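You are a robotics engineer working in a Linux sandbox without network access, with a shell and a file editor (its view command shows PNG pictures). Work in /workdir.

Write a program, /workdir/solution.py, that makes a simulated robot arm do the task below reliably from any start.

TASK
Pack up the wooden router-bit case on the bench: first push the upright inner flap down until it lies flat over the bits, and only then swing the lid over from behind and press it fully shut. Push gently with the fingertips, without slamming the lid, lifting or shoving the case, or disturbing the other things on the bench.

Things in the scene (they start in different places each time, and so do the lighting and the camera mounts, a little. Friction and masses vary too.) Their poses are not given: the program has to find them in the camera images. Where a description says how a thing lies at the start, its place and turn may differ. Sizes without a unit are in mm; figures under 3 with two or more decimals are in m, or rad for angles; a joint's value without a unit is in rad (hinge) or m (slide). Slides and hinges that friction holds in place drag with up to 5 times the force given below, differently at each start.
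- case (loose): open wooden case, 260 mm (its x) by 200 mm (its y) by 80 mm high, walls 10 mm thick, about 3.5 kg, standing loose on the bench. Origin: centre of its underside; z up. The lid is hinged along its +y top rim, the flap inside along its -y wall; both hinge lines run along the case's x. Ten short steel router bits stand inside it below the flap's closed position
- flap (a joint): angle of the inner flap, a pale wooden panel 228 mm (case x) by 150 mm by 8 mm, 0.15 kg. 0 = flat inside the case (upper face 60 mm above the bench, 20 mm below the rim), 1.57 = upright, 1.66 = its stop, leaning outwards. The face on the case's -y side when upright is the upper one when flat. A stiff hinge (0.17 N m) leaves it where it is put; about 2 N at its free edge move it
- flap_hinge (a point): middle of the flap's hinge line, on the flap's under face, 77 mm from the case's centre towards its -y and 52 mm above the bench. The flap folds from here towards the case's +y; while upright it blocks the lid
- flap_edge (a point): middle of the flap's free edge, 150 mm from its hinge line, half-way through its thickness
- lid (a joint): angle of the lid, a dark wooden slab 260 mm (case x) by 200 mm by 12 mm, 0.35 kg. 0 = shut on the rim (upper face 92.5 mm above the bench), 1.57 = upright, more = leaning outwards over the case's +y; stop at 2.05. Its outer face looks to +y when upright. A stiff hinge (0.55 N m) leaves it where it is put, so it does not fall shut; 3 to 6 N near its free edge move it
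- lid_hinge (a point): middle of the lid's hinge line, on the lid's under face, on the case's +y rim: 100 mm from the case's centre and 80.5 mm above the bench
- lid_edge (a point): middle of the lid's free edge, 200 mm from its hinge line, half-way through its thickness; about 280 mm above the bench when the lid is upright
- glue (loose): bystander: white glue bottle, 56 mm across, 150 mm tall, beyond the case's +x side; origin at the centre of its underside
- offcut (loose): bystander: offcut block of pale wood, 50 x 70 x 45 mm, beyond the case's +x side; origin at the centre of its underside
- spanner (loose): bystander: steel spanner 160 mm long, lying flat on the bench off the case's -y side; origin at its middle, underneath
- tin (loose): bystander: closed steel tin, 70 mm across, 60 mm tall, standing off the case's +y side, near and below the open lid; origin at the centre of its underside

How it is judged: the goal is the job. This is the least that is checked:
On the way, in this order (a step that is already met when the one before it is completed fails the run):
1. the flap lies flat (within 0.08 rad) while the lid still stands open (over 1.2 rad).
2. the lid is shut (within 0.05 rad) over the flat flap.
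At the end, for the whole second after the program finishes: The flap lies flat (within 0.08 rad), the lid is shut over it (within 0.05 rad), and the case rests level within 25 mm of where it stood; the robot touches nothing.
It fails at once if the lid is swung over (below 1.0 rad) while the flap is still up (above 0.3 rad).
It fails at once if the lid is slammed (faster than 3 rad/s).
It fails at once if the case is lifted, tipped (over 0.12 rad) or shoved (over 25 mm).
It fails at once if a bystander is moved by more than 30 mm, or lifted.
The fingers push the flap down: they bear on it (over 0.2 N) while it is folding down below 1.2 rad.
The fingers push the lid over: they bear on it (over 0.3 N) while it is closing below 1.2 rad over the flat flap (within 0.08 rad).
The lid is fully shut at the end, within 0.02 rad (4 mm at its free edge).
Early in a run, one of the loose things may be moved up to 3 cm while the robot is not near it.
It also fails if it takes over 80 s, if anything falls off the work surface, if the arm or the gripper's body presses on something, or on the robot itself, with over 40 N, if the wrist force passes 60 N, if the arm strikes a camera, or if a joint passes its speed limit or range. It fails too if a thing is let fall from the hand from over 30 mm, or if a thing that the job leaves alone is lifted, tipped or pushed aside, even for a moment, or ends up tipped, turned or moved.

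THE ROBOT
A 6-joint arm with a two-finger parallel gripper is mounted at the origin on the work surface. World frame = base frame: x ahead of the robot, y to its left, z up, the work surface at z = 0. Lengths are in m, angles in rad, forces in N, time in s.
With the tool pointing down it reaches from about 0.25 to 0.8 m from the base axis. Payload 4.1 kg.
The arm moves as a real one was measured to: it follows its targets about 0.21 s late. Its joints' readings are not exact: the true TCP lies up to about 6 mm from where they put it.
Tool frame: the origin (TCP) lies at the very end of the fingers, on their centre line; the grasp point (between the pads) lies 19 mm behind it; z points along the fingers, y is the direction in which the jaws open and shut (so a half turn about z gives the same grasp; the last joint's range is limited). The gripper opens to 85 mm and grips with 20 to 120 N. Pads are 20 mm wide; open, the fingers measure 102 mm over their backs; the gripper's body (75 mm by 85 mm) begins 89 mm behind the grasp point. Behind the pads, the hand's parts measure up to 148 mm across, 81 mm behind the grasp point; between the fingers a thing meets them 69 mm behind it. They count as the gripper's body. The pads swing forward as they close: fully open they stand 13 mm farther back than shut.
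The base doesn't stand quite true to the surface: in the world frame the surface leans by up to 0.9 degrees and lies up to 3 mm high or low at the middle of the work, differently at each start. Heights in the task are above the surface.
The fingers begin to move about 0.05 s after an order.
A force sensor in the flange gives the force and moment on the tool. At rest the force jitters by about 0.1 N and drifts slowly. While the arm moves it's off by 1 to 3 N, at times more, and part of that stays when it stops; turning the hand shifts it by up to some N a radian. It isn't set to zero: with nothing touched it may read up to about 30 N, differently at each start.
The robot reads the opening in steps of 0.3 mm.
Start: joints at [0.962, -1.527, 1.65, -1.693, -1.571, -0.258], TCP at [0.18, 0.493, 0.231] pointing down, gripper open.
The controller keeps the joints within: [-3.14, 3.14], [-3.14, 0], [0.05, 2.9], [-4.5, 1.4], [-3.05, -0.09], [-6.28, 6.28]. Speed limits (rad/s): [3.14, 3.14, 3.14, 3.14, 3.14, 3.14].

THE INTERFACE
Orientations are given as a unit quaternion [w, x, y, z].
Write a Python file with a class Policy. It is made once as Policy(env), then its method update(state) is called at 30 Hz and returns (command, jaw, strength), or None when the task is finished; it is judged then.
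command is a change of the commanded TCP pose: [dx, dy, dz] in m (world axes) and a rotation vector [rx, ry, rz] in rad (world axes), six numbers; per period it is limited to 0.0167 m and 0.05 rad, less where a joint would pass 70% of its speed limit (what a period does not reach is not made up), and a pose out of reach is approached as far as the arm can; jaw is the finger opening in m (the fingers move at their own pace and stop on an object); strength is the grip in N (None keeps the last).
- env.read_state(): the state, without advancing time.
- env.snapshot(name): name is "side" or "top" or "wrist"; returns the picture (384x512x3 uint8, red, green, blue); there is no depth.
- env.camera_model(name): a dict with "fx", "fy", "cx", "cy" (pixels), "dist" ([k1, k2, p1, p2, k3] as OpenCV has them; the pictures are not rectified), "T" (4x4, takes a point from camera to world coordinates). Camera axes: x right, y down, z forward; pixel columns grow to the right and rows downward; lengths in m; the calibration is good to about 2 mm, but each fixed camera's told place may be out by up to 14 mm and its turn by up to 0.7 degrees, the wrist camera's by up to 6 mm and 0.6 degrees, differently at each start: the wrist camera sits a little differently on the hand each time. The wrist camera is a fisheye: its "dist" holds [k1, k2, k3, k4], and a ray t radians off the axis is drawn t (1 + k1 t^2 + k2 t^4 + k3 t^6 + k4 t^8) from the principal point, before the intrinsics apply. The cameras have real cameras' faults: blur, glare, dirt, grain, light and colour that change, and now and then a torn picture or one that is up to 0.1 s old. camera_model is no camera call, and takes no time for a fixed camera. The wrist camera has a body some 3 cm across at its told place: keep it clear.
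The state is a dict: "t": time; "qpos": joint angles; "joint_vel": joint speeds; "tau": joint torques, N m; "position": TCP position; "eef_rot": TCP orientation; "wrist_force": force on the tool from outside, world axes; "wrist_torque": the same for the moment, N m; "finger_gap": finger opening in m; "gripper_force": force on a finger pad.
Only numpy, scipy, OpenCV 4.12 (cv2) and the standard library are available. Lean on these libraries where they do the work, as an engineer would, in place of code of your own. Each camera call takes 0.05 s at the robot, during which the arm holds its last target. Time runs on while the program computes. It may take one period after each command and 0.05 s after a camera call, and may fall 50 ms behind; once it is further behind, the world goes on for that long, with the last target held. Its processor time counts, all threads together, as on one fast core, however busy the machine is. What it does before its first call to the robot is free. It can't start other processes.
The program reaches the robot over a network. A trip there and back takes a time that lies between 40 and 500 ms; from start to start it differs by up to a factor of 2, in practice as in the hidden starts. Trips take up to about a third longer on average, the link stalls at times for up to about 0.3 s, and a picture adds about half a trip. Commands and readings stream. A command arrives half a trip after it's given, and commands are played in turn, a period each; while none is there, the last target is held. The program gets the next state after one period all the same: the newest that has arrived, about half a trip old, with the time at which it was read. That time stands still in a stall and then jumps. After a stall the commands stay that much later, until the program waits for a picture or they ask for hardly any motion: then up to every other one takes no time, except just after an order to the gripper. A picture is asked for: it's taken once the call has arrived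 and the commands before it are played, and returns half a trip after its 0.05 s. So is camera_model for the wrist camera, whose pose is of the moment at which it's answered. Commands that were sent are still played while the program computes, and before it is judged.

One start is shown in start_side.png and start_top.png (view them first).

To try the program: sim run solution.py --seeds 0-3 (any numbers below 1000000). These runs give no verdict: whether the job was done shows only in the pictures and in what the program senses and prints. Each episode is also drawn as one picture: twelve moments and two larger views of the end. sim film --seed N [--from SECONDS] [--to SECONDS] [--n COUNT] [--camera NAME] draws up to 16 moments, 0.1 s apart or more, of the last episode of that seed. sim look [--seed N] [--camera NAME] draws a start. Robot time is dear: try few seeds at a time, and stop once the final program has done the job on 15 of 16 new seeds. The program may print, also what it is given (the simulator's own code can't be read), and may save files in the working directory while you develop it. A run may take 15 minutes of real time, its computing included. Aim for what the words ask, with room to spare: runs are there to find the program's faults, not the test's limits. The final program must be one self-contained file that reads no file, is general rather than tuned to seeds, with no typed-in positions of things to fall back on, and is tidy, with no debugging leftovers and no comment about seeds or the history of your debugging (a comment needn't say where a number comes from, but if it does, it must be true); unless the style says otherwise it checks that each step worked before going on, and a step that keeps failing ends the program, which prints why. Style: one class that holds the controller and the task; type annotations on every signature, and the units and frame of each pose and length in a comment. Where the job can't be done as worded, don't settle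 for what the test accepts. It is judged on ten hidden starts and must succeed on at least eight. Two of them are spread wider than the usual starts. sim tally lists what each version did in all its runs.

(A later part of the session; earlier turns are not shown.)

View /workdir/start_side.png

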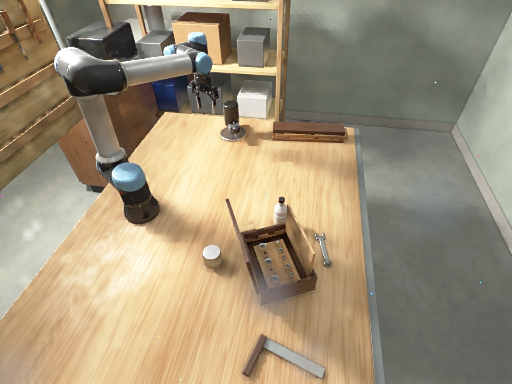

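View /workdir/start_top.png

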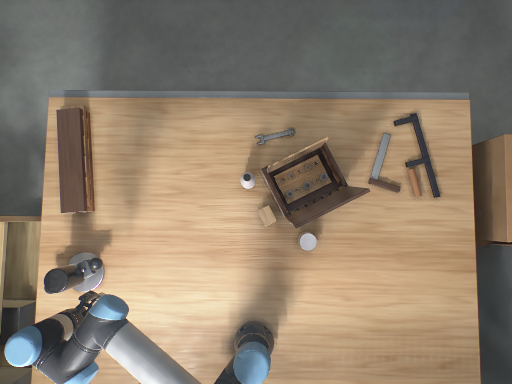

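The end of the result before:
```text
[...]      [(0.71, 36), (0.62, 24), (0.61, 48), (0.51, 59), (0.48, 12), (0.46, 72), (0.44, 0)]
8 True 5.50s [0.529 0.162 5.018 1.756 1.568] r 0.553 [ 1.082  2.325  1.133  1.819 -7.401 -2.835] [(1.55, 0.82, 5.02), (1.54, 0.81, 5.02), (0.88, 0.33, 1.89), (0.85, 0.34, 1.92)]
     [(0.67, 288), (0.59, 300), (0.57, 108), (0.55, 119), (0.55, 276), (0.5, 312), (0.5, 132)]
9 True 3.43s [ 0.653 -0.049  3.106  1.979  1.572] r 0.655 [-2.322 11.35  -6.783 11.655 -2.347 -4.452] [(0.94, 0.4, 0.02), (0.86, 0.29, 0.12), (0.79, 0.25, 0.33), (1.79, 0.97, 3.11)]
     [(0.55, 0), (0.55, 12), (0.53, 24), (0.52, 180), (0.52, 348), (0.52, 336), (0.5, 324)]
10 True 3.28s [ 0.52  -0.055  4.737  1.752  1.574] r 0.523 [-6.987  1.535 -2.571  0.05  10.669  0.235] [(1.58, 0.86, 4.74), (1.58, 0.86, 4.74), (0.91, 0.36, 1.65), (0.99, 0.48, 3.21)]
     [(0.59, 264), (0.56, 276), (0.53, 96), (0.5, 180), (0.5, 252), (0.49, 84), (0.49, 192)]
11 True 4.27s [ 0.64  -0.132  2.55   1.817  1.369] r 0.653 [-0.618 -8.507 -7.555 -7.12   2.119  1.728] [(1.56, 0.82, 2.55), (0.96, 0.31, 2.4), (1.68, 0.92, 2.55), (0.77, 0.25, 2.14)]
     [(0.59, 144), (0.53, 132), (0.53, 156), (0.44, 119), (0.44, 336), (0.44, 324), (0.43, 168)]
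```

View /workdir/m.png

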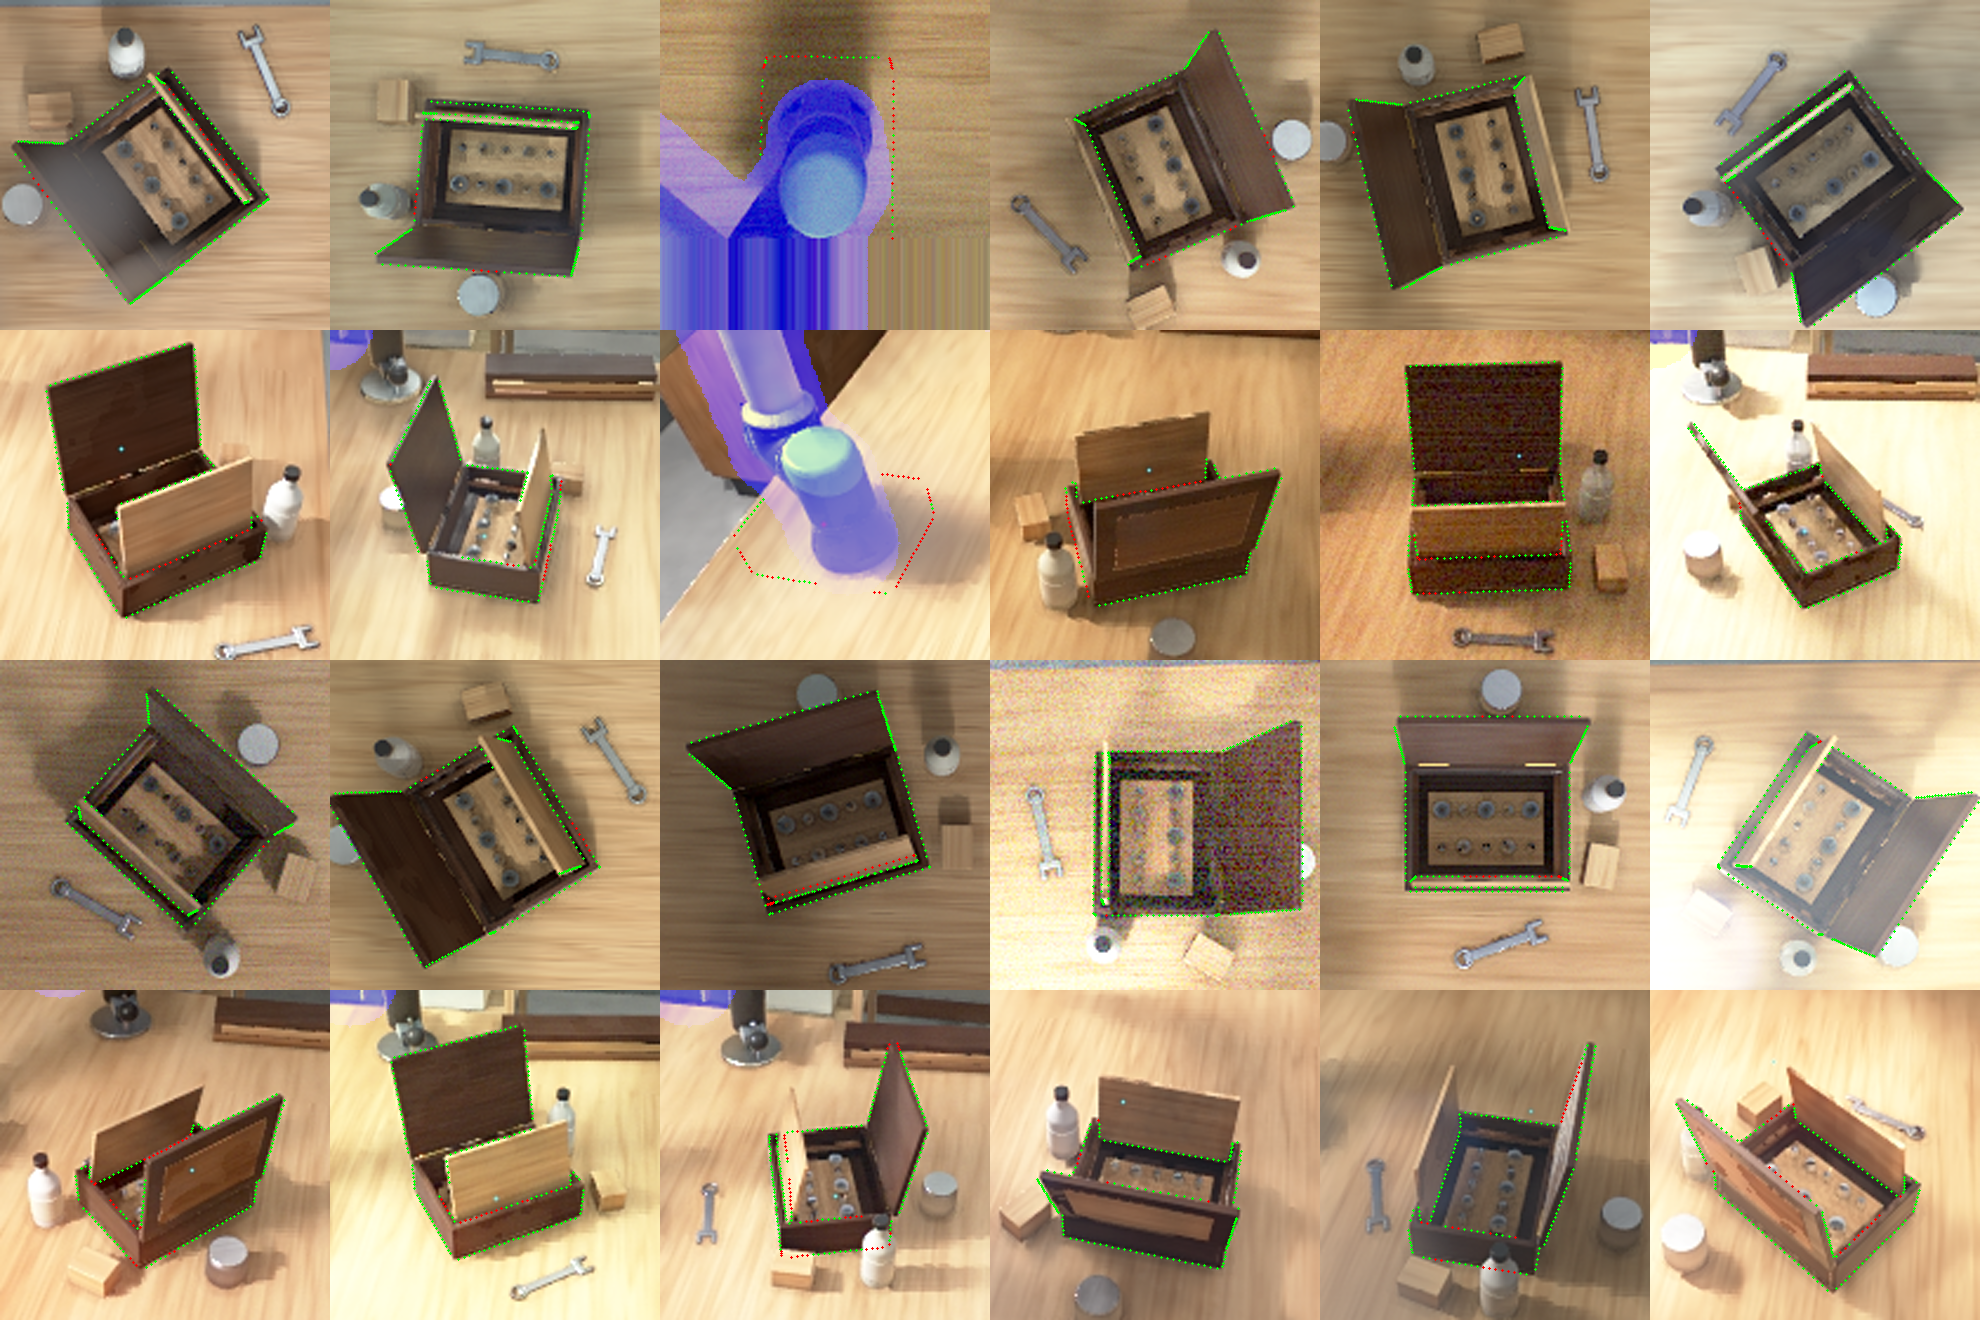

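```bash
cd /workdir; cat > exp.py <<'E'
from off import *
from multiprocessing import Pool
truth=[.637,1.485,3.2,3.567,.252,2.198,4.0,.582,5.018,3.106,4.737,2.55]
def run(a):
    i,fl,ho,cams,tf=a
    S.SHADE[8]=fl;S.SHADE[5]=ho
    d=pickle.load(open(f'data/s{i}.pkl','rb'));p=S.Policy(Env(d));v=p.capture()
    sp=p.dark_spots(v[0],2)[0]
    for w in v: w['image']=np.float32(np.minimum(w['image'],tf))
    ys=np.radians(np.arange(0,360,12))
    sc=np.array([np.mean([p.match([v[k]],np.r_[sp,y,1.85,1.48],.1)[0] for k in cams]) for y in ys])
    dy=np.abs((ys-truth[i]+np.pi)%(2*np.pi)-np.pi)
    return sc[dy<.2].max()-sc[dy>.6].max()
for cfg in [(.8,.5,(0,),1.1),(.8,.5,(1,),1.1),(.6,.5,(0,),1.1),(.6,.5,(1,),1.1),(.6,.5,(0,1),1.1),(.6,.5,(0,),.8),(.6,.5,(1,),.8),(.6,.35,(0,),1.1),(.5,.35,(0,1),1.1),(.7,.7,(0,),.7)]:
    with Pool(4) as P: print(cfg,np.array(P.map(run,[(i,*cfg) for i in range(12)])).round(2))
for i in range(12):
    d=pickle.load(open(f'data/s{i}.pkl','rb'));p=S.Policy(Env(d));v=p.capture();print(i,p.dark_spots(v[0],3))
E
export OMP_NUM_THREADS=1 OPENBLAS_NUM_THREADS=1; python3 exp.py
```

```text
(0.8, 0.5, (0,), 1.1) [ 0.1   0.15 -0.08 -0.    0.09  0.12  0.04  0.16  0.13  0.01 -0.01  0.11]
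(0.8, 0.5, (1,), 1.1) [ 0.25  0.24 -0.14 -0.03  0.1   0.24  0.04  0.31  0.14 -0.08  0.07  0.08]
(0.6, 0.5, (0,), 1.1) [ 0.09  0.14 -0.03  0.02  0.11  0.11  0.02  0.2   0.12  0.06 -0.02  0.13]
(0.6, 0.5, (1,), 1.1) [ 0.25  0.23 -0.05  0.01  0.06  0.26  0.05  0.29  0.14 -0.03  0.11  0.14]
(0.6, 0.5, (0, 1), 1.1) [ 0.18  0.18 -0.03  0.05  0.11  0.23  0.05  0.28  0.16  0.01  0.07  0.15]
(0.6, 0.5, (0,), 0.8) [ 0.07  0.16 -0.03 -0.    0.1   0.14  0.03  0.22  0.15  0.07  0.01  0.19]
(0.6, 0.5, (1,), 0.8) [ 0.27  0.23 -0.05  0.03  0.06  0.3   0.04  0.27  0.13 -0.01  0.12  0.11]
(0.6, 0.35, (0,), 1.1) [ 0.07  0.12 -0.09 -0.    0.06  0.07  0.01  0.11  0.06  0.   -0.02  0.1 ]
(0.5, 0.35, (0, 1), 1.1) [ 0.14  0.16 -0.02  0.05  0.08  0.19  0.02  0.23  0.12  0.    0.07  0.14]
(0.7, 0.7, (0,), 0.7) [ 0.05  0.19 -0.02 -0.01  0.11  0.25  0.05  0.28  0.15  0.06  0.04  0.17]
0 [array([0.653, 0.047]), array([-0.117, -0.419]), array([-0.117, -0.423])]
1 [array([0.482, 0.211]), array([0.258, 0.647]), array([ 0.188, -0.228])]
2 [array([ 0.611, -0.14 ]), array([0.288, 0.678]), array([-0.116, -0.442])]
3 [array([ 0.613, -0.103]), array([0.291, 0.666]), array([-0.168,  0.448])]
4 [array([0.469, 0.054]), array([0.286, 0.68 ]), array([-0.132,  0.481])]
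5 [array([0.502, 0.113]), array([0.28 , 0.658]), array([-0.122,  0.39 ])]
6 [array([0.529, 0.01 ]), array([-0.126, -0.404]), array([-0.126, -0.408])]
7 [array([0.489, 0.253]), array([0.282, 0.67 ]), array([-0.096, -0.408])]
8 [array([0.613, 0.192]), array([-0.095, -0.836]), array([-0.133, -0.44 ])]
9 [array([ 0.666, -0.181]), array([0.278, 0.689]), array([-0.128, -0.429])]
10 [array([ 0.573, -0.062]), array([0.285, 0.682]), array([-0.156, -0.819])]
11 [array([ 0.612, -0.24 ]), array([-0.141, -0.418]), array([-0.141, -0.422])]
```

```bash
cd /workdir; sed -i 's/np.r_\[sp,y,1.85,1.48\],.1)/np.r_[sp-.09*np.array([-np.sin(y),np.cos(y)]),y,1.85,1.48],.08)/; /^for i in range(12):/,$d' exp.py; export OMP_NUM_THREADS=1 OPENBLAS_NUM_THREADS=1; python3 exp.py
```

```text
(0.8, 0.5, (0,), 1.1) [0.16 0.2  0.08 0.11 0.14 0.09 0.08 0.19 0.16 0.07 0.02 0.2 ]
(0.8, 0.5, (1,), 1.1) [ 0.22  0.28  0.07 -0.02  0.1   0.22  0.02  0.2   0.17  0.07  0.09  0.17]
(0.6, 0.5, (0,), 1.1) [ 0.17  0.21  0.11  0.1   0.14  0.09  0.06  0.24  0.15  0.13 -0.    0.23]
(0.6, 0.5, (1,), 1.1) [0.23 0.27 0.14 0.05 0.14 0.22 0.07 0.18 0.17 0.13 0.11 0.21]
(0.6, 0.5, (0, 1), 1.1) [0.22 0.24 0.14 0.13 0.15 0.2  0.1  0.23 0.19 0.13 0.07 0.26]
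(0.6, 0.5, (0,), 0.8) [0.17 0.22 0.14 0.08 0.16 0.12 0.07 0.28 0.21 0.15 0.02 0.23]
(0.6, 0.5, (1,), 0.8) [0.24 0.26 0.14 0.05 0.16 0.29 0.07 0.15 0.17 0.16 0.13 0.2 ]
(0.6, 0.35, (0,), 1.1) [ 0.12  0.15  0.03  0.08  0.09  0.04  0.05  0.13  0.08  0.04 -0.    0.2 ]
(0.5, 0.35, (0, 1), 1.1) [0.22 0.22 0.12 0.13 0.11 0.16 0.08 0.18 0.12 0.11 0.07 0.23]
(0.7, 0.7, (0,), 0.7) [0.14 0.21 0.25 0.06 0.22 0.21 0.09 0.39 0.24 0.2  0.03 0.22]
```

```bash
cd /workdir; python3 - <<'E'
s=open('solution.py').read()
s=s.replace("0.008), 0.8, True)","0.008), 0.65, True)")
s=s.replace("from scipy.spatial.transform import Rotation\n","from scipy.spatial.transform import Rotation, Slerp\n")
s=s.replace("""            total += mask.sum()""","""            if span > 0.0:  # the cameras may disagree by a few pixels
                scores = 0.3 * scores + 0.7 * cv2.dilate(scores, np.ones((5, 5)))
            total += mask.sum()""")
s=s.replace("""WORK_RADII = (0.25, 0.85)  # m from the base axis, where the case is looked for
""","""WORK_RADII = (0.25, 0.85)  # m from the base axis, where the case is looked for
MAX_STRETCH = 0.785  # m, shoulder to first wrist joint; the straight arm has 0.817
MIN_WRIST_RADIUS = 0.28  # m from the base axis, keeps the hand off the upper arm
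TIP_HALF_WIDTH = 0.010  # m, along the tool's x
GRIP = 40.0  # N, holds the fingers together
PERIOD = 1.0 / 30.0  # s

# ---- The pushes ----
TRAVEL_HEIGHT = 0.33  # m, world z of the TCP; clears the upright lid
LEAN = {LID: 0.21, FLAP: 0.26}  # rad, of the hand towards the panel's hinge side
PUSH_RADIUS = {LID: (0.168, 0.178), FLAP: (0.120, 0.128)}  # m, hinge to TCP: shut, upright
ANGLE_DOUBT = {LID: 0.06, FLAP: 0.25}  # rad, how much wider a panel may stand than it was seen
STAND_OFF = 0.035  # m, behind the panel before the push
PRESS_GAP = 0.014  # m above the shut panel, where the arc ends and the slow press begins
HEIGHT_TOLERANCE = 0.012  # m, between the expected and the felt height of a stop
TRAVEL_SPEED, APPROACH_SPEED, PUSH_SPEED, PRESS_SPEED = 0.25, 0.08, 0.05, 0.004  # m/s
TURN_SPEED = 0.9  # rad/s
RAMP_TIME = 0.5  # s
FREE_LIMIT = 15.0  # N, stops a move that should touch nothing
PUSH_LIMIT = {LID: 35.0, FLAP: 22.0}  # N, stops a push
SEAT_FORCE = 7.0  # N over the hinge's drag: the panel is on its stop
ATTEMPTS = 3
""")
s=s.replace("""        self.samples = self.edge_samples()
""","""        self.samples = self.edge_samples()
        self.position = np.array(self.state["position"])  # m, world: the commanded TCP
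        self.rotation = Rotation.from_quat(self.state["eef_rot"], scalar_first=True)  # tool to world
        self.tare = np.array(self.state["wrist_force"])  # N, world: the reading with nothing touched
        self.forces: deque[Array] = deque(maxlen=60)  # N, world: the latest readings
        self.bench = 0.0  # m, world z of the bench under the case, as the fingers felt it
        self.steps = self.task()

    def update(self, state: dict[str, Any]) -> Optional[Action]:
        self.state = state
        self.forces.append(np.array(state["wrist_force"]))
        return next(self.steps, None)
""")
s=s.replace("from typing","from collections import deque\nfrom typing")
s=s[:s.index("    def best_fit(")]+'''    def best_match(self, views: list[View], case: Array, link: int, angles: Array, span: float) -> Array:
        """Tries a panel at each of the angles (rad), sliding the case by up to span (m)."""
        trials = np.tile(case, (len(angles), 1))
        trials[:, ANGLE[link]] = angles
        return max((self.match(views, trial, span) for trial in trials), key=lambda match: match[0])[1]

    def locate(self) -> bool:
        """Finds the open case anywhere within reach and reconciles the two cameras on it."""
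        views = self.capture()
        for spot in self.dark_spots(views[0], 3):
            # The dark patch is centred near the lid's hinge, not on the case.
            matches = [self.match(views, np.r_[spot - 0.09 * np.array([-np.sin(yaw), np.cos(yaw)]),
                                               yaw, 1.85, 1.48], 0.08)
                       for yaw in np.radians(np.arange(0, 360, 12))]
            scores = np.array([score for score, _ in matches])
            peaks = np.flatnonzero((scores >= np.roll(scores, 1)) & (scores >= np.roll(scores, -1)))
            fits = []
            for peak in sorted(peaks, key=lambda index: -scores[index])[:3]:
                case = self.best_match(views, matches[peak][1], LID, np.linspace(1.6, 2.05, 4), 0.024)
                case, _, moved = self.refine(views, case, calibrate=True)
                case = self.best_match(moved, case, FLAP, np.linspace(1.16, 1.66, 6), 0.0)
                case, shift, moved = self.refine(views, case, calibrate=True)
                fits.append((self.support(moved, case), case, shift))
            self.fits = fits #DBG
            support, case, shift = max(fits, key=lambda fit: fit[0])
            if support >= MIN_SUPPORT:
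                self.case, self.shift = case, self.shift + shift
                return True
        return False

    def track(self, link: Optional[int] = None) -> bool:
        """Finds the case again near its last pose; the given panel may stand at any angle."""
        for _ in range(ATTEMPTS):
            views, case = self.capture(), self.case
            if link is None:
                case = self.match(views, case, 0.04)[1]
            else:
                case = self.best_match(views, case, link, np.linspace(0.0, OPEN_STOP[link], 12), 0.04)
            case = self.refine(views, case, calibrate=False)[0]
            self.last = (views, case, self.support(views, case)) #DBG
            if self.support(views, case) >= MIN_SUPPORT:
                self.case = case
                return True
        return False

    # ------------------------------------------------------------------ motion

    def force(self, readings: int = 3) -> Array:
        """The force on the tool (N, world): the median of the latest readings, less the tare."""
        return np.median(list(self.forces)[-readings:], axis=0) - self.tare

    def command(self, position: Array, rotation: Rotation) -> Action:
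        """One period's action that takes the commanded TCP to this pose (m, world)."""
        change = np.r_[position - self.position, (rotation * self.rotation.inv()).as_rotvec()]
        self.position, self.rotation = position, rotation
        return change, 0.0, GRIP

    def settle(self) -> Steps:
        """Waits until the arm is at rest, then zeroes the force. Nothing may be touched."""
        start, still = self.state["t"], 0
        while still < 5 and self.state["t"] < start + 2.5:
            last = self.state["t"]
            yield self.command(self.position, self.rotation)
            if self.state["t"] > max(last, start + 0.4):
                still = still + 1 if np.abs(self.state["joint_vel"]).max() < 0.01 else 0
        self.tare = self.tare + self.force(5)
        self.position = np.array(self.state["position"])
        self.rotation = Rotation.from_quat(self.state["eef_rot"], scalar_first=True)

    def follow(self, points: Array, rotations: list[Rotation], speed: float, limit: float) -> Steps:
        """Moves the TCP through poses (m, world) at speed (m/s); False if the force passed limit (N)."""
        points, turns = np.vstack([self.position, points]), Rotation.concatenate([self.rotation, *rotations])
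        spans = np.maximum(np.linalg.norm(np.diff(points, axis=0), axis=1) / speed,
                           (turns[1:] * turns[:-1].inv()).magnitude() / TURN_SPEED)
        times = np.r_[0.0, np.cumsum(spans + 1e-6)]  # s
        ramp = np.hanning(round(RAMP_TIME / PERIOD) + 2)
        clock = np.cumsum(np.convolve(np.ones(int(times[-1] / PERIOD) + 1), ramp))
        clock = np.minimum(clock / clock[-1], 1.0) * times[-1]
        path = np.column_stack([np.interp(clock, times, column) for column in points.T])
        for position, rotation in zip(path, Slerp(times, turns)(clock)):
            if np.linalg.norm(self.force()) > limit:
                return False
            yield self.command(position, rotation)
        return True

    @staticmethod
    def reach_fault(position: Array, axis: Array) -> int:
        """+1 if a TCP (m, world) with this finger direction is too far out, -1 if too near, else 0."""
        wrist = position - (TOOL_LENGTH + DH[5][0]) * axis
        radius = np.hypot(wrist[0], wrist[1])
        if radius < MIN_WRIST_RADIUS:
            return -1
        swing = np.arctan2(wrist[1], wrist[0]) - np.arcsin(DH[3][0] / radius)
        pitch = np.arctan2(axis[0] * np.cos(swing) + axis[1] * np.sin(swing), -axis[2])
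        stretch = np.hypot(np.sqrt(radius ** 2 - DH[3][0] ** 2) - DH[4][0] * np.cos(pitch),
                           wrist[2] - DH[0][0] - DH[4][0] * np.sin(pitch))
        return int(stretch > MAX_STRETCH)

    def hand(self, link: int, position: Array) -> Rotation:
        """The hand's rotation (tool to world) for pushing a panel with the TCP at position (m, world).

        The jaws lie along the hinge and the wrist camera faces away from the lid. The hand leans
        back from the push, and towards or away from the base as far as the arm's reach demands.
        """
        rotation = Rotation.from_euler("ZXZ", [self.case[2], np.pi - SIDE[link] * LEAN[link], np.pi / 2])
        across = np.array([position[1], -position[0], 0.0]) / np.hypot(position[0], position[1])
        for _ in range(70):
            fault = self.reach_fault(position, rotation.apply([0.0, 0.0, 1.0]))
            if not fault:
                break
            rotation = Rotation.from_rotvec(0.01 * fault * across) * rotation
        return rotation

    def move(self, link: int, points: Array, speed: float, limit: float) -> Steps:
        """Follows TCP points (m, world) with the hand turned for this panel."""
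        return (yield from self.follow(points, [self.hand(link, point) for point in points], speed, limit))

    def rise(self) -> Steps:
        """Lifts the TCP straight up to the travel height, first clear of whatever it touches."""
        clear = self.position + [0.0, 0.0, 0.03]
        yield from self.follow(clear[None], [self.rotation], APPROACH_SPEED, np.inf)
        top = np.r_[self.position[:2], max(TRAVEL_HEIGHT, self.position[2])]
        return (yield from self.follow(top[None], [self.rotation], TRAVEL_SPEED, np.inf))

    def travel(self, link: int, goal: Array) -> Steps:
        """Swings about the base, at the travel height, to above goal (m, world), and comes to rest."""
        ends = np.array([complex(*self.position[:2]), complex(*goal[:2])])
        share = np.linspace(0.0, 1.0, 13)[1:]
        swing = np.interp(share, [0, 1], np.abs(ends)) * np.exp(1j * np.interp(share, [0, 1], np.angle(ends)))
        points = np.column_stack([swing.real, swing.imag, np.full(len(share), TRAVEL_HEIGHT)])
        turns = Slerp([0, 1], Rotation.concatenate([self.rotation, self.hand(link, points[-1])]))(share)
        arrived = yield from self.follow(points, list(turns), TRAVEL_SPEED, PUSH_LIMIT[FLAP])
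        yield from self.settle()
        return arrived

    # ------------------------------------------------------------------ the task

    def stroke(self, link: int) -> Array:
        """TCP points (m, world) of a push: the stand-off behind the panel, then the arc.

        The arc tightens as it goes, so the fingertips' friction presses the case down, not up.
        """
        side, (inner, outer) = SIDE[link], PUSH_RADIUS[link]
        last = PRESS_GAP / inner
        first = np.clip(self.case[ANGLE[link]] + ANGLE_DOUBT[link], 2 * last, OPEN_STOP[link])
        angles = np.linspace(first, last, 40)[:, None]
        along = np.hstack([0 * angles, -side * np.cos(angles), np.sin(angles)])  # case frame
        normal = np.hstack([0 * angles, side * np.sin(angles), np.cos(angles)])
        depth = THICKNESS[link] + TIP_HALF_WIDTH * np.abs(np.sin(angles - LEAN[link]))
        arc = HINGE[link] + np.interp(angles, [0.0, np.pi / 2], [inner, outer]) * along + depth * normal
        if first > np.pi / 2:  # the free edge overhangs the point that is pushed
            back = np.array([0.0, side * (STAND_OFF - (LENGTH[link] - outer) * np.cos(first)), 0.0])
        else:
            back = STAND_OFF * normal[0]
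        points = np.vstack([arc[0] + back, arc])
        return self.on_case(self.case, np.full(len(points), BODY), points) + [0.0, 0.0, self.bench]

    def press(self, link: int) -> Steps:
        """Presses straight down to the panel's stop. Returns how far (m, world z) the stop lies
        above where it was expected, or None if none was felt."""
        expected = self.position[2] - PRESS_GAP
        enough = min(1.2 * max(self.force(30)[2], 0.0) + SEAT_FORCE, PUSH_LIMIT[link])
        while self.force()[2] < enough:
            if self.position[2] < expected - 1.5 * HEIGHT_TOLERANCE:
                return None
            yield self.command(self.position - [0.0, 0.0, PRESS_SPEED * PERIOD], self.rotation)
        return self.state["position"][2] - expected

    def push(self, link: int) -> Steps:
        """One push from the travel height and back. Returns what went wrong, or None."""
        points, fault = self.stroke(link), None
        descent = np.linspace(np.r_[points[0, :2], TRAVEL_HEIGHT], points[0], 8)
        if not (yield from self.move(link, descent, APPROACH_SPEED, FREE_LIMIT)):
            fault = "the hand met something on its way down"
        else:
            yield from self.settle()
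            if not (yield from self.move(link, points[1:], PUSH_SPEED, PUSH_LIMIT[link])):
                fault = "it resisted too much"
            else:
                height = yield from self.press(link)
                self.height = height #DBG
                if height is None or abs(height) > HEIGHT_TOLERANCE:
                    fault = "its stop was not felt at the right height"
                else:
                    self.bench += height
        yield from self.rise()
        return fault

    def shut(self, link: int) -> Steps:
        """Pushes a panel until both touch and sight say it is shut. Returns why not, or None."""
        fault = None
        for _ in range(ATTEMPTS):
            if not (yield from self.travel(link, self.stroke(link)[0])):
                return "the hand met something on its way"
            if link == FLAP and not self.track():  # the case may have been moved meanwhile
                return "the case was lost from sight"
            fault = yield from self.push(link)
            if link == FLAP:
                yield from self.travel(LID, self.stroke(LID)[0])
            else:
                yield from self.settle()
            if not self.track(link):
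                return "the case was lost from sight"
            if fault is None and self.case[ANGLE[link]] > 0.2:
                fault = f"it is seen standing at {self.case[ANGLE[link]]:.2f} rad"
            if fault is None:
                return None
            print(f"The {NAME[link]} is not shut: {fault}.")
        return fault

    def task(self) -> Steps:
        """Finds the case, folds the flap, and only then shuts the lid."""
        if not any(self.locate() for _ in range(ATTEMPTS)):
            print("Stopped: the open case was not found in the pictures.")
            return
        yield from self.settle()
        yield from self.rise()
        for link in (FLAP, LID):
            fault = yield from self.shut(link)
            if fault is not None:
                print(f"Stopped at the {NAME[link]}: {fault}.")
                return
        print("The flap is flat and the lid is shut.")
'''
open('solution.py','w').write(s)
s=open('off.py').read()
s=s.replace("[(round(float(f[0]),2),round(f[1],2),round(float(f[2][2]),2)) for f in p.fits])","[(round(float(f[0]),2),round(float(f[1][2]),2)) for f in p.fits])").replace("    print('    ',[(round(float(m[0]),2),int(np.degrees(m[1][2]))) for m in p.matches[:7]])\n","")
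open('off.py','w').write(s)
E
export OMP_NUM_THREADS=1 OPENBLAS_NUM_THREADS=1; python3 off.py
cat > chk.py <<'E'
from off import *
from kin import fk
from scipy.spatial.transform import Rotation as R
d=pickle.load(open('data/s0.pkl','rb'));p=S.Policy(Env(d));p.case=np.array([.55,0,0,1.85,1.5])
for l in (S.FLAP,S.LID):
    pts=p.stroke(l);print(pts[[0,1,10,20,30,40]]);print(p.hand(l,pts[5]).as_matrix())
for P in ([.82,0,.33],[.22,0,.33]): print(p.hand(S.LID,np.array(P)).as_matrix()[:,2])
E
python3 chk.py
```

View /workdir/m.png

```text
0 True 2.79s [ 0.658 -0.047  0.637  1.844  1.354] r 0.660 [-2.933  7.896  2.586  6.826 -2.614 -3.728] [(0.89, 0.64), (0.25, 3.36), (0.12, 4.38)]
1 True 2.58s [0.572 0.172 1.484 1.759 1.415] r 0.597 [  4.112  -5.343  -0.44   -5.464 -22.048  -6.592] [(0.92, 1.48), (0.2, 4.17), (0.62, 3.07)]
2 True 2.80s [ 0.595 -0.008  3.281  1.961  1.466] r 0.595 [-5.662  0.107 -0.218 -0.595  0.05  -3.547] [(0.97, 3.28), (0.39, 0.17), (0.33, 4.98)]
3 True 3.16s [ 0.576 -0.016  3.57   1.72   1.665] r 0.576 [-3.482 -2.233  1.309 -2.746 -1.857 -2.787] [(0.83, 3.57), (0.24, 0.88), (0.37, 5.24)]
4 True 2.65s [ 0.502 -0.06   0.252  1.852  1.626] r 0.506 [ 1.076 -0.481 -5.16   0.585 -2.516 -0.382] [(0.93, 0.25), (0.34, 3.4), (0.45, 4.94)]
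5 True 2.93s [0.565 0.159 2.197 1.953 1.381] r 0.587 [-1.224  2.616 -7.736  3.491  3.3    0.212] [(0.96, 2.2), (0.5, 3.77), (0.19, 1.02)]
6 True 2.96s [0.498 0.089 4.001 1.697 1.339] r 0.506 [-9.168 -6.111 -1.606 -7.539  4.556 -2.926] [(0.9, 4.0), (0.4, 2.42), (0.28, 5.49)]
7 True 2.72s [0.532 0.152 0.583 1.841 1.34 ] r 0.554 [-6.964  3.827 -2.37   3.48   4.017 -2.777] [(0.93, 0.58), (0.29, 3.32), (0.2, 5.21)]
8 True 2.67s [0.529 0.162 5.018 1.757 1.352] r 0.553 [ 1.253  2.049  0.93   2.033 -7.248 -2.572] [(0.93, 5.02), (0.43, 1.89), (0.42, 3.44)]
9 True 3.01s [ 0.653 -0.049  3.106  1.98   1.57 ] r 0.655 [-2.381 11.441 -6.975 11.643 -2.459 -4.37 ] [(0.97, 3.11), (0.4, 0.02), (0.24, 4.1)]
10 True 2.67s [ 0.521 -0.055  4.734  1.747  1.672] r 0.524 [-6.222  1.518 -1.855  0.311 11.367  0.986] [(0.84, 4.73), (0.35, 1.59), (0.44, 3.21)]
11 True 3.30s [ 0.64  -0.133  2.55   1.817  1.368] r 0.653 [-0.275 -8.629 -7.493 -7.227  2.25   1.859] [(0.91, 2.55), (0.33, 4.09), (0.32, 5.71)]
[[ 0.55  -0.143  0.178]
 [ 0.55  -0.106  0.178]
 [ 0.55  -0.06   0.179]
 [ 0.55  -0.011  0.159]
 [ 0.55   0.025  0.121]
 [ 0.55   0.042  0.075]]
[[ 0.    -1.     0.   ]
 [-0.966 -0.     0.257]
 [-0.257 -0.    -0.966]]
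[[ 0.55   0.222  0.241]
 [ 0.55   0.18   0.241]
 [ 0.55   0.107  0.259]
 [ 0.55   0.025  0.239]
 [ 0.55  -0.038  0.183]
 [ 0.55  -0.067  0.108]]
[[ 0.    -1.     0.   ]
 [-0.978 -0.    -0.208]
 [ 0.208  0.    -0.978]]
[ 0.213 -0.208 -0.954]
[-0.175 -0.208 -0.962]
```

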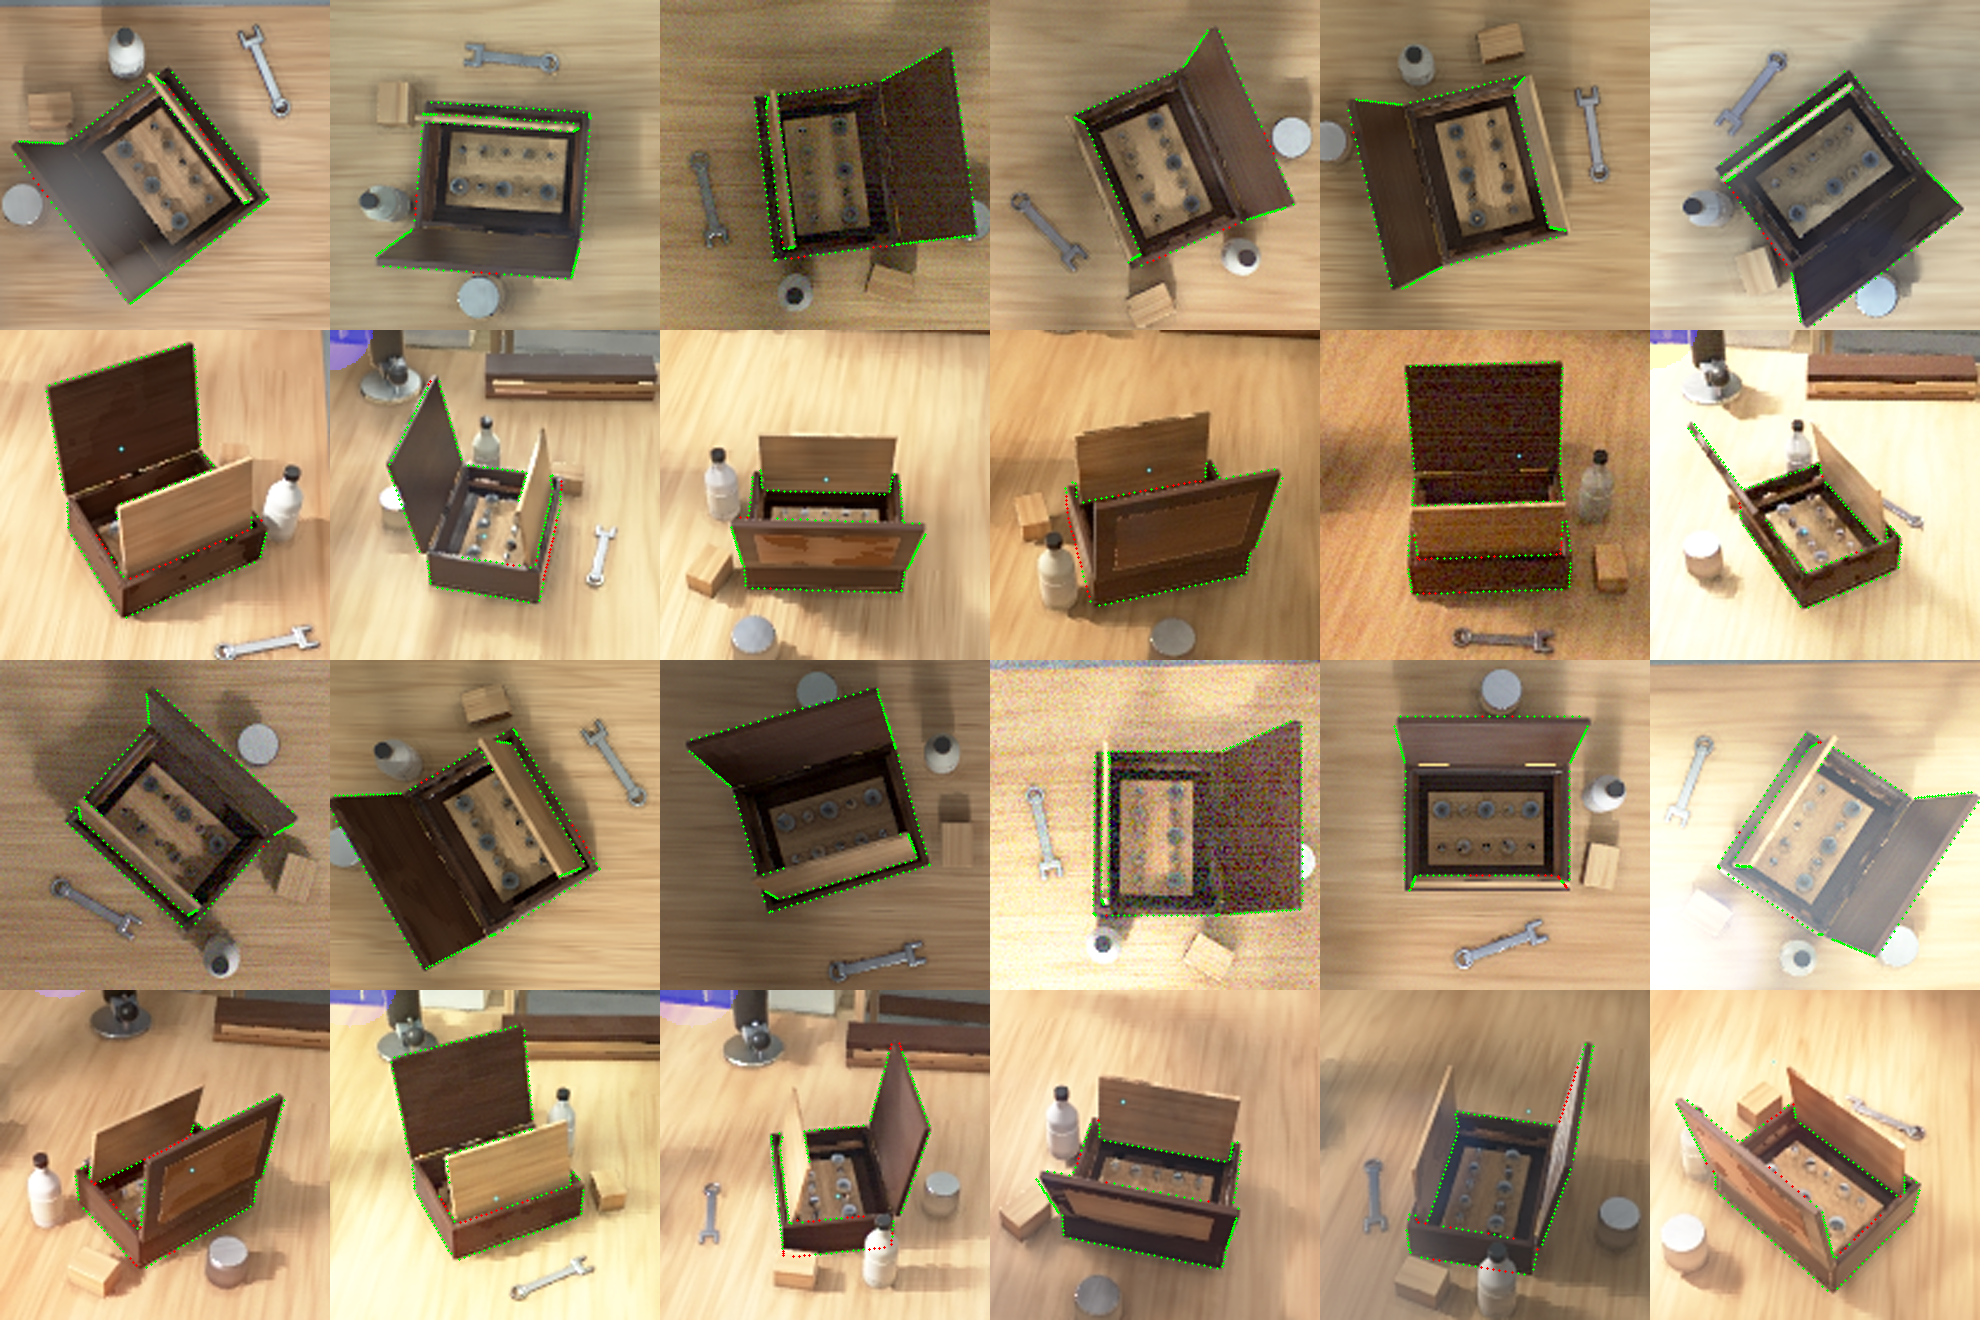

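```bash
cd /workdir; cat > wrap.txt <<'E'

import pickle,time
np.set_printoptions(precision=3,suppress=True,linewidth=200)
Base=Policy
class Spy:
    def __init__(s,env): s.e=env;s.shots={}
    def read_state(s): return s.e.read_state()
    def camera_model(s,n): return s.e.camera_model(n)
    def snapshot(s,n):
        im=s.e.snapshot(n); s.shots.setdefault(n,[]).append(im); return im
class Policy(Base):
    def __init__(s,env):
        super().__init__(Spy(env)); s.log=[];s.looks=[];s.ev=[];s.id=time.time_ns()%10**11//10**5
    def note(s,k,ok,before):
        s.looks.append(dict(kind=k,ok=ok,state=s.state,before=before,case=s.case.copy(),shift=s.shift.copy(),**{n:v[-3:] for n,v in s.env.shots.items()},**{'m'+n:m for n,m in s.models.items()}))
    def locate(s):
        b=s.case.copy();ok=super().locate();s.note('locate',ok,b);print('locate',ok,s.case,(s.shift.ravel()*1000).round(0));return ok
    def track(s,link=None):
        b=s.case.copy();ok=super().track(link);s.note(link,ok,b);print('t=%.1f track'%s.state['t'],link,ok,s.case,'sup %.2f'%s.sup);return ok
    def support(s,*a):
        s.sup=super().support(*a);return s.sup
    def press(s,link):
        t=s.state['t'];f=s.force(30);r=yield from super().press(link);s.ev.append((link,t,s.state['t']));print('t=%.1f-%.1f press'%(t,s.state['t']),link,'drag',f,'height',r and round(r*1000,1));return r
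    def update(s,st):
        a=super().update(st)
        s.log.append(np.r_[st['t'],st['position'],s.position,st['wrist_force']-s.tare,st['qpos'],st['finger_gap'],st['eef_rot']])
        if a is None or len(s.log)%150==0:
            pickle.dump(dict(log=np.array(s.log),looks=s.looks if a is None else [],ev=s.ev),open('/workdir/data/r%d.pkl'%s.id,'wb'))
        if len(s.log)==1: print('id',s.id)
        return a
E
cat > go.sh <<'E'
cat solution.py wrap.txt > dbg.py; sim run dbg.py --seeds $1 | tee last.txt
python3 - <<'P'
import re,os
t=open('last.txt').read()
for m in re.finditer(r'seed (\d+):(?:(?!\nseed ).)*?id (\d+)',t,re.S):
    if os.path.exists(f'data/r{m[2]}.pkl'): os.rename(f'data/r{m[2]}.pkl',f'data/run{m[1]}.pkl')
P
E
cat > plot.py <<'E'
import pickle,sys,numpy as np,cv2
rows=[]
for sd in sys.argv[1:]:
    d=pickle.load(open(f'data/run{sd}.pkl','rb'));L=d['log'];c=d['looks'][0]['case'][2] if d['looks'] else 0
    im=np.full((300,1600,3),255,np.uint8);X=lambda t:(t*1600/max(50,L[-1,0]))
    for f in range(-10,41,10): cv2.line(im,(0,220-5*f),(1600,220-5*f),(200,200,200));cv2.putText(im,str(f),(0,220-5*f),0,.4,0)
    for t in range(0,80,5): cv2.putText(im,str(t),(int(X(t)),295),0,.4,0)
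    fy=-L[:,7]*np.sin(c)+L[:,8]*np.cos(c);fx=L[:,7]*np.cos(c)+L[:,8]*np.sin(c)
    for v,col in((fx,(0,0,255)),(fy,(0,160,0)),(L[:,9],(255,0,0)),(L[:,3]*100,(0,0,0))):
        cv2.polylines(im,[np.int32(np.c_[X(L[:,0]),220-5*v])],False,col)
    cv2.putText(im,sd,(40,20),0,.7,0);rows.append(im)
cv2.imwrite('p.png',np.vstack(rows))
E
bash go.sh 0-1; python3 plot.py 0 1
```

View /workdir/p.png

```text
seed 0: stopped at 80.00 s: out of time (80.0 s, 3.24 s of it while the program computed)
  peaks (forces smoothed over 0.04 s; joint_speed as a share of its limit): {'wrist_N': 23.8, 'joint_speed': 0.29}
  printed:
    locate True [ 0.658 -0.047  0.637  1.844  1.354] [-3.  8.  3.  7. -3. -4.]
    id 480778
    t=10.0 track None True [ 0.658 -0.047  0.634  1.846  1.354] sup 0.91
    t=19.6-22.1 press 2 drag [ 2.607 -2.676  1.878] height 6.1
    t=26.4 track 2 True [ 0.659 -0.047  0.638  1.848  0.026] sup 0.96
    t=39.5-43.8 press 1 drag [ 2.113 -1.478  5.112] height 0.2
    t=46.7 track 1 True [ 0.659 -0.049  0.65   0.742  0.125] sup 0.67
    The lid is not shut: it is seen standing at 0.74 rad.
    t=55.9-59.8 press 1 drag [-0.005  0.373  0.153] height 0.3
    t=62.7 track 1 True [ 0.659 -0.049  0.65   0.738  0.139] sup 0.65
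    The lid is not shut: it is seen standing at 0.74 rad.
    t=71.9-75.9 press 1 drag [-0.133  0.004 -0.488] height -0.0
seed 1: stopped at 80.00 s: out of time (80.0 s, 3.01 s of it while the program computed)
  peaks (forces smoothed over 0.04 s; joint_speed as a share of its limit): {'wrist_N': 24.91, 'joint_speed': 0.37}
  printed:
    locate True [0.572 0.171 1.484 1.76  1.415] [  4.  -5.  -1.  -5. -22.  -6.]
    id 480874
    t=8.8 track None True [0.572 0.171 1.487 1.752 1.412] sup 0.88
    t=18.7-21.9 press 2 drag [5.116 0.182 2.014] height 3.0
    t=26.2 track 2 True [0.573 0.171 1.483 1.764 0.04 ] sup 0.92
    t=38.8-43.1 press 1 drag [ 3.03  -0.464  5.011] height -0.3
    t=46.0 track 1 True [0.569 0.174 1.491 1.12  0.204] sup 0.51
    The lid is not shut: it is seen standing at 1.12 rad.
    t=58.3-62.2 press 1 drag [-0.042  0.075  0.154] height 0.3
    t=65.1 track 1 True [0.57  0.173 1.486 1.124 0.235] sup 0.50
    The lid is not shut: it is seen standing at 1.12 rad.
    t=75.7-79.6 press 1 drag [-0.175  0.366  0.097] height 0.0
seed 0 drawn, picture: /workdir/pics/film_14_0.png
seed 1 drawn, picture: /workdir/pics/film_14_1.png
2 run
```

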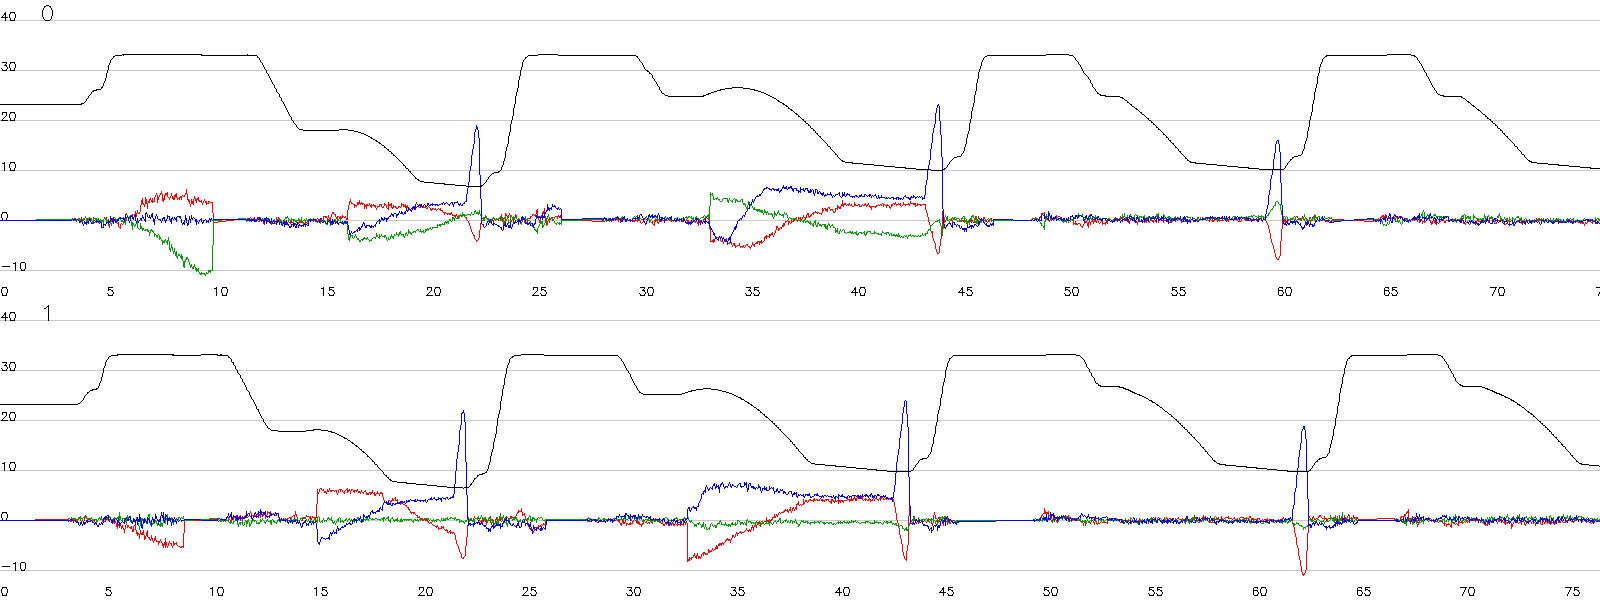

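View /workdir/pics/film_14_0.png

View /workdir/pics/film_14_1.png

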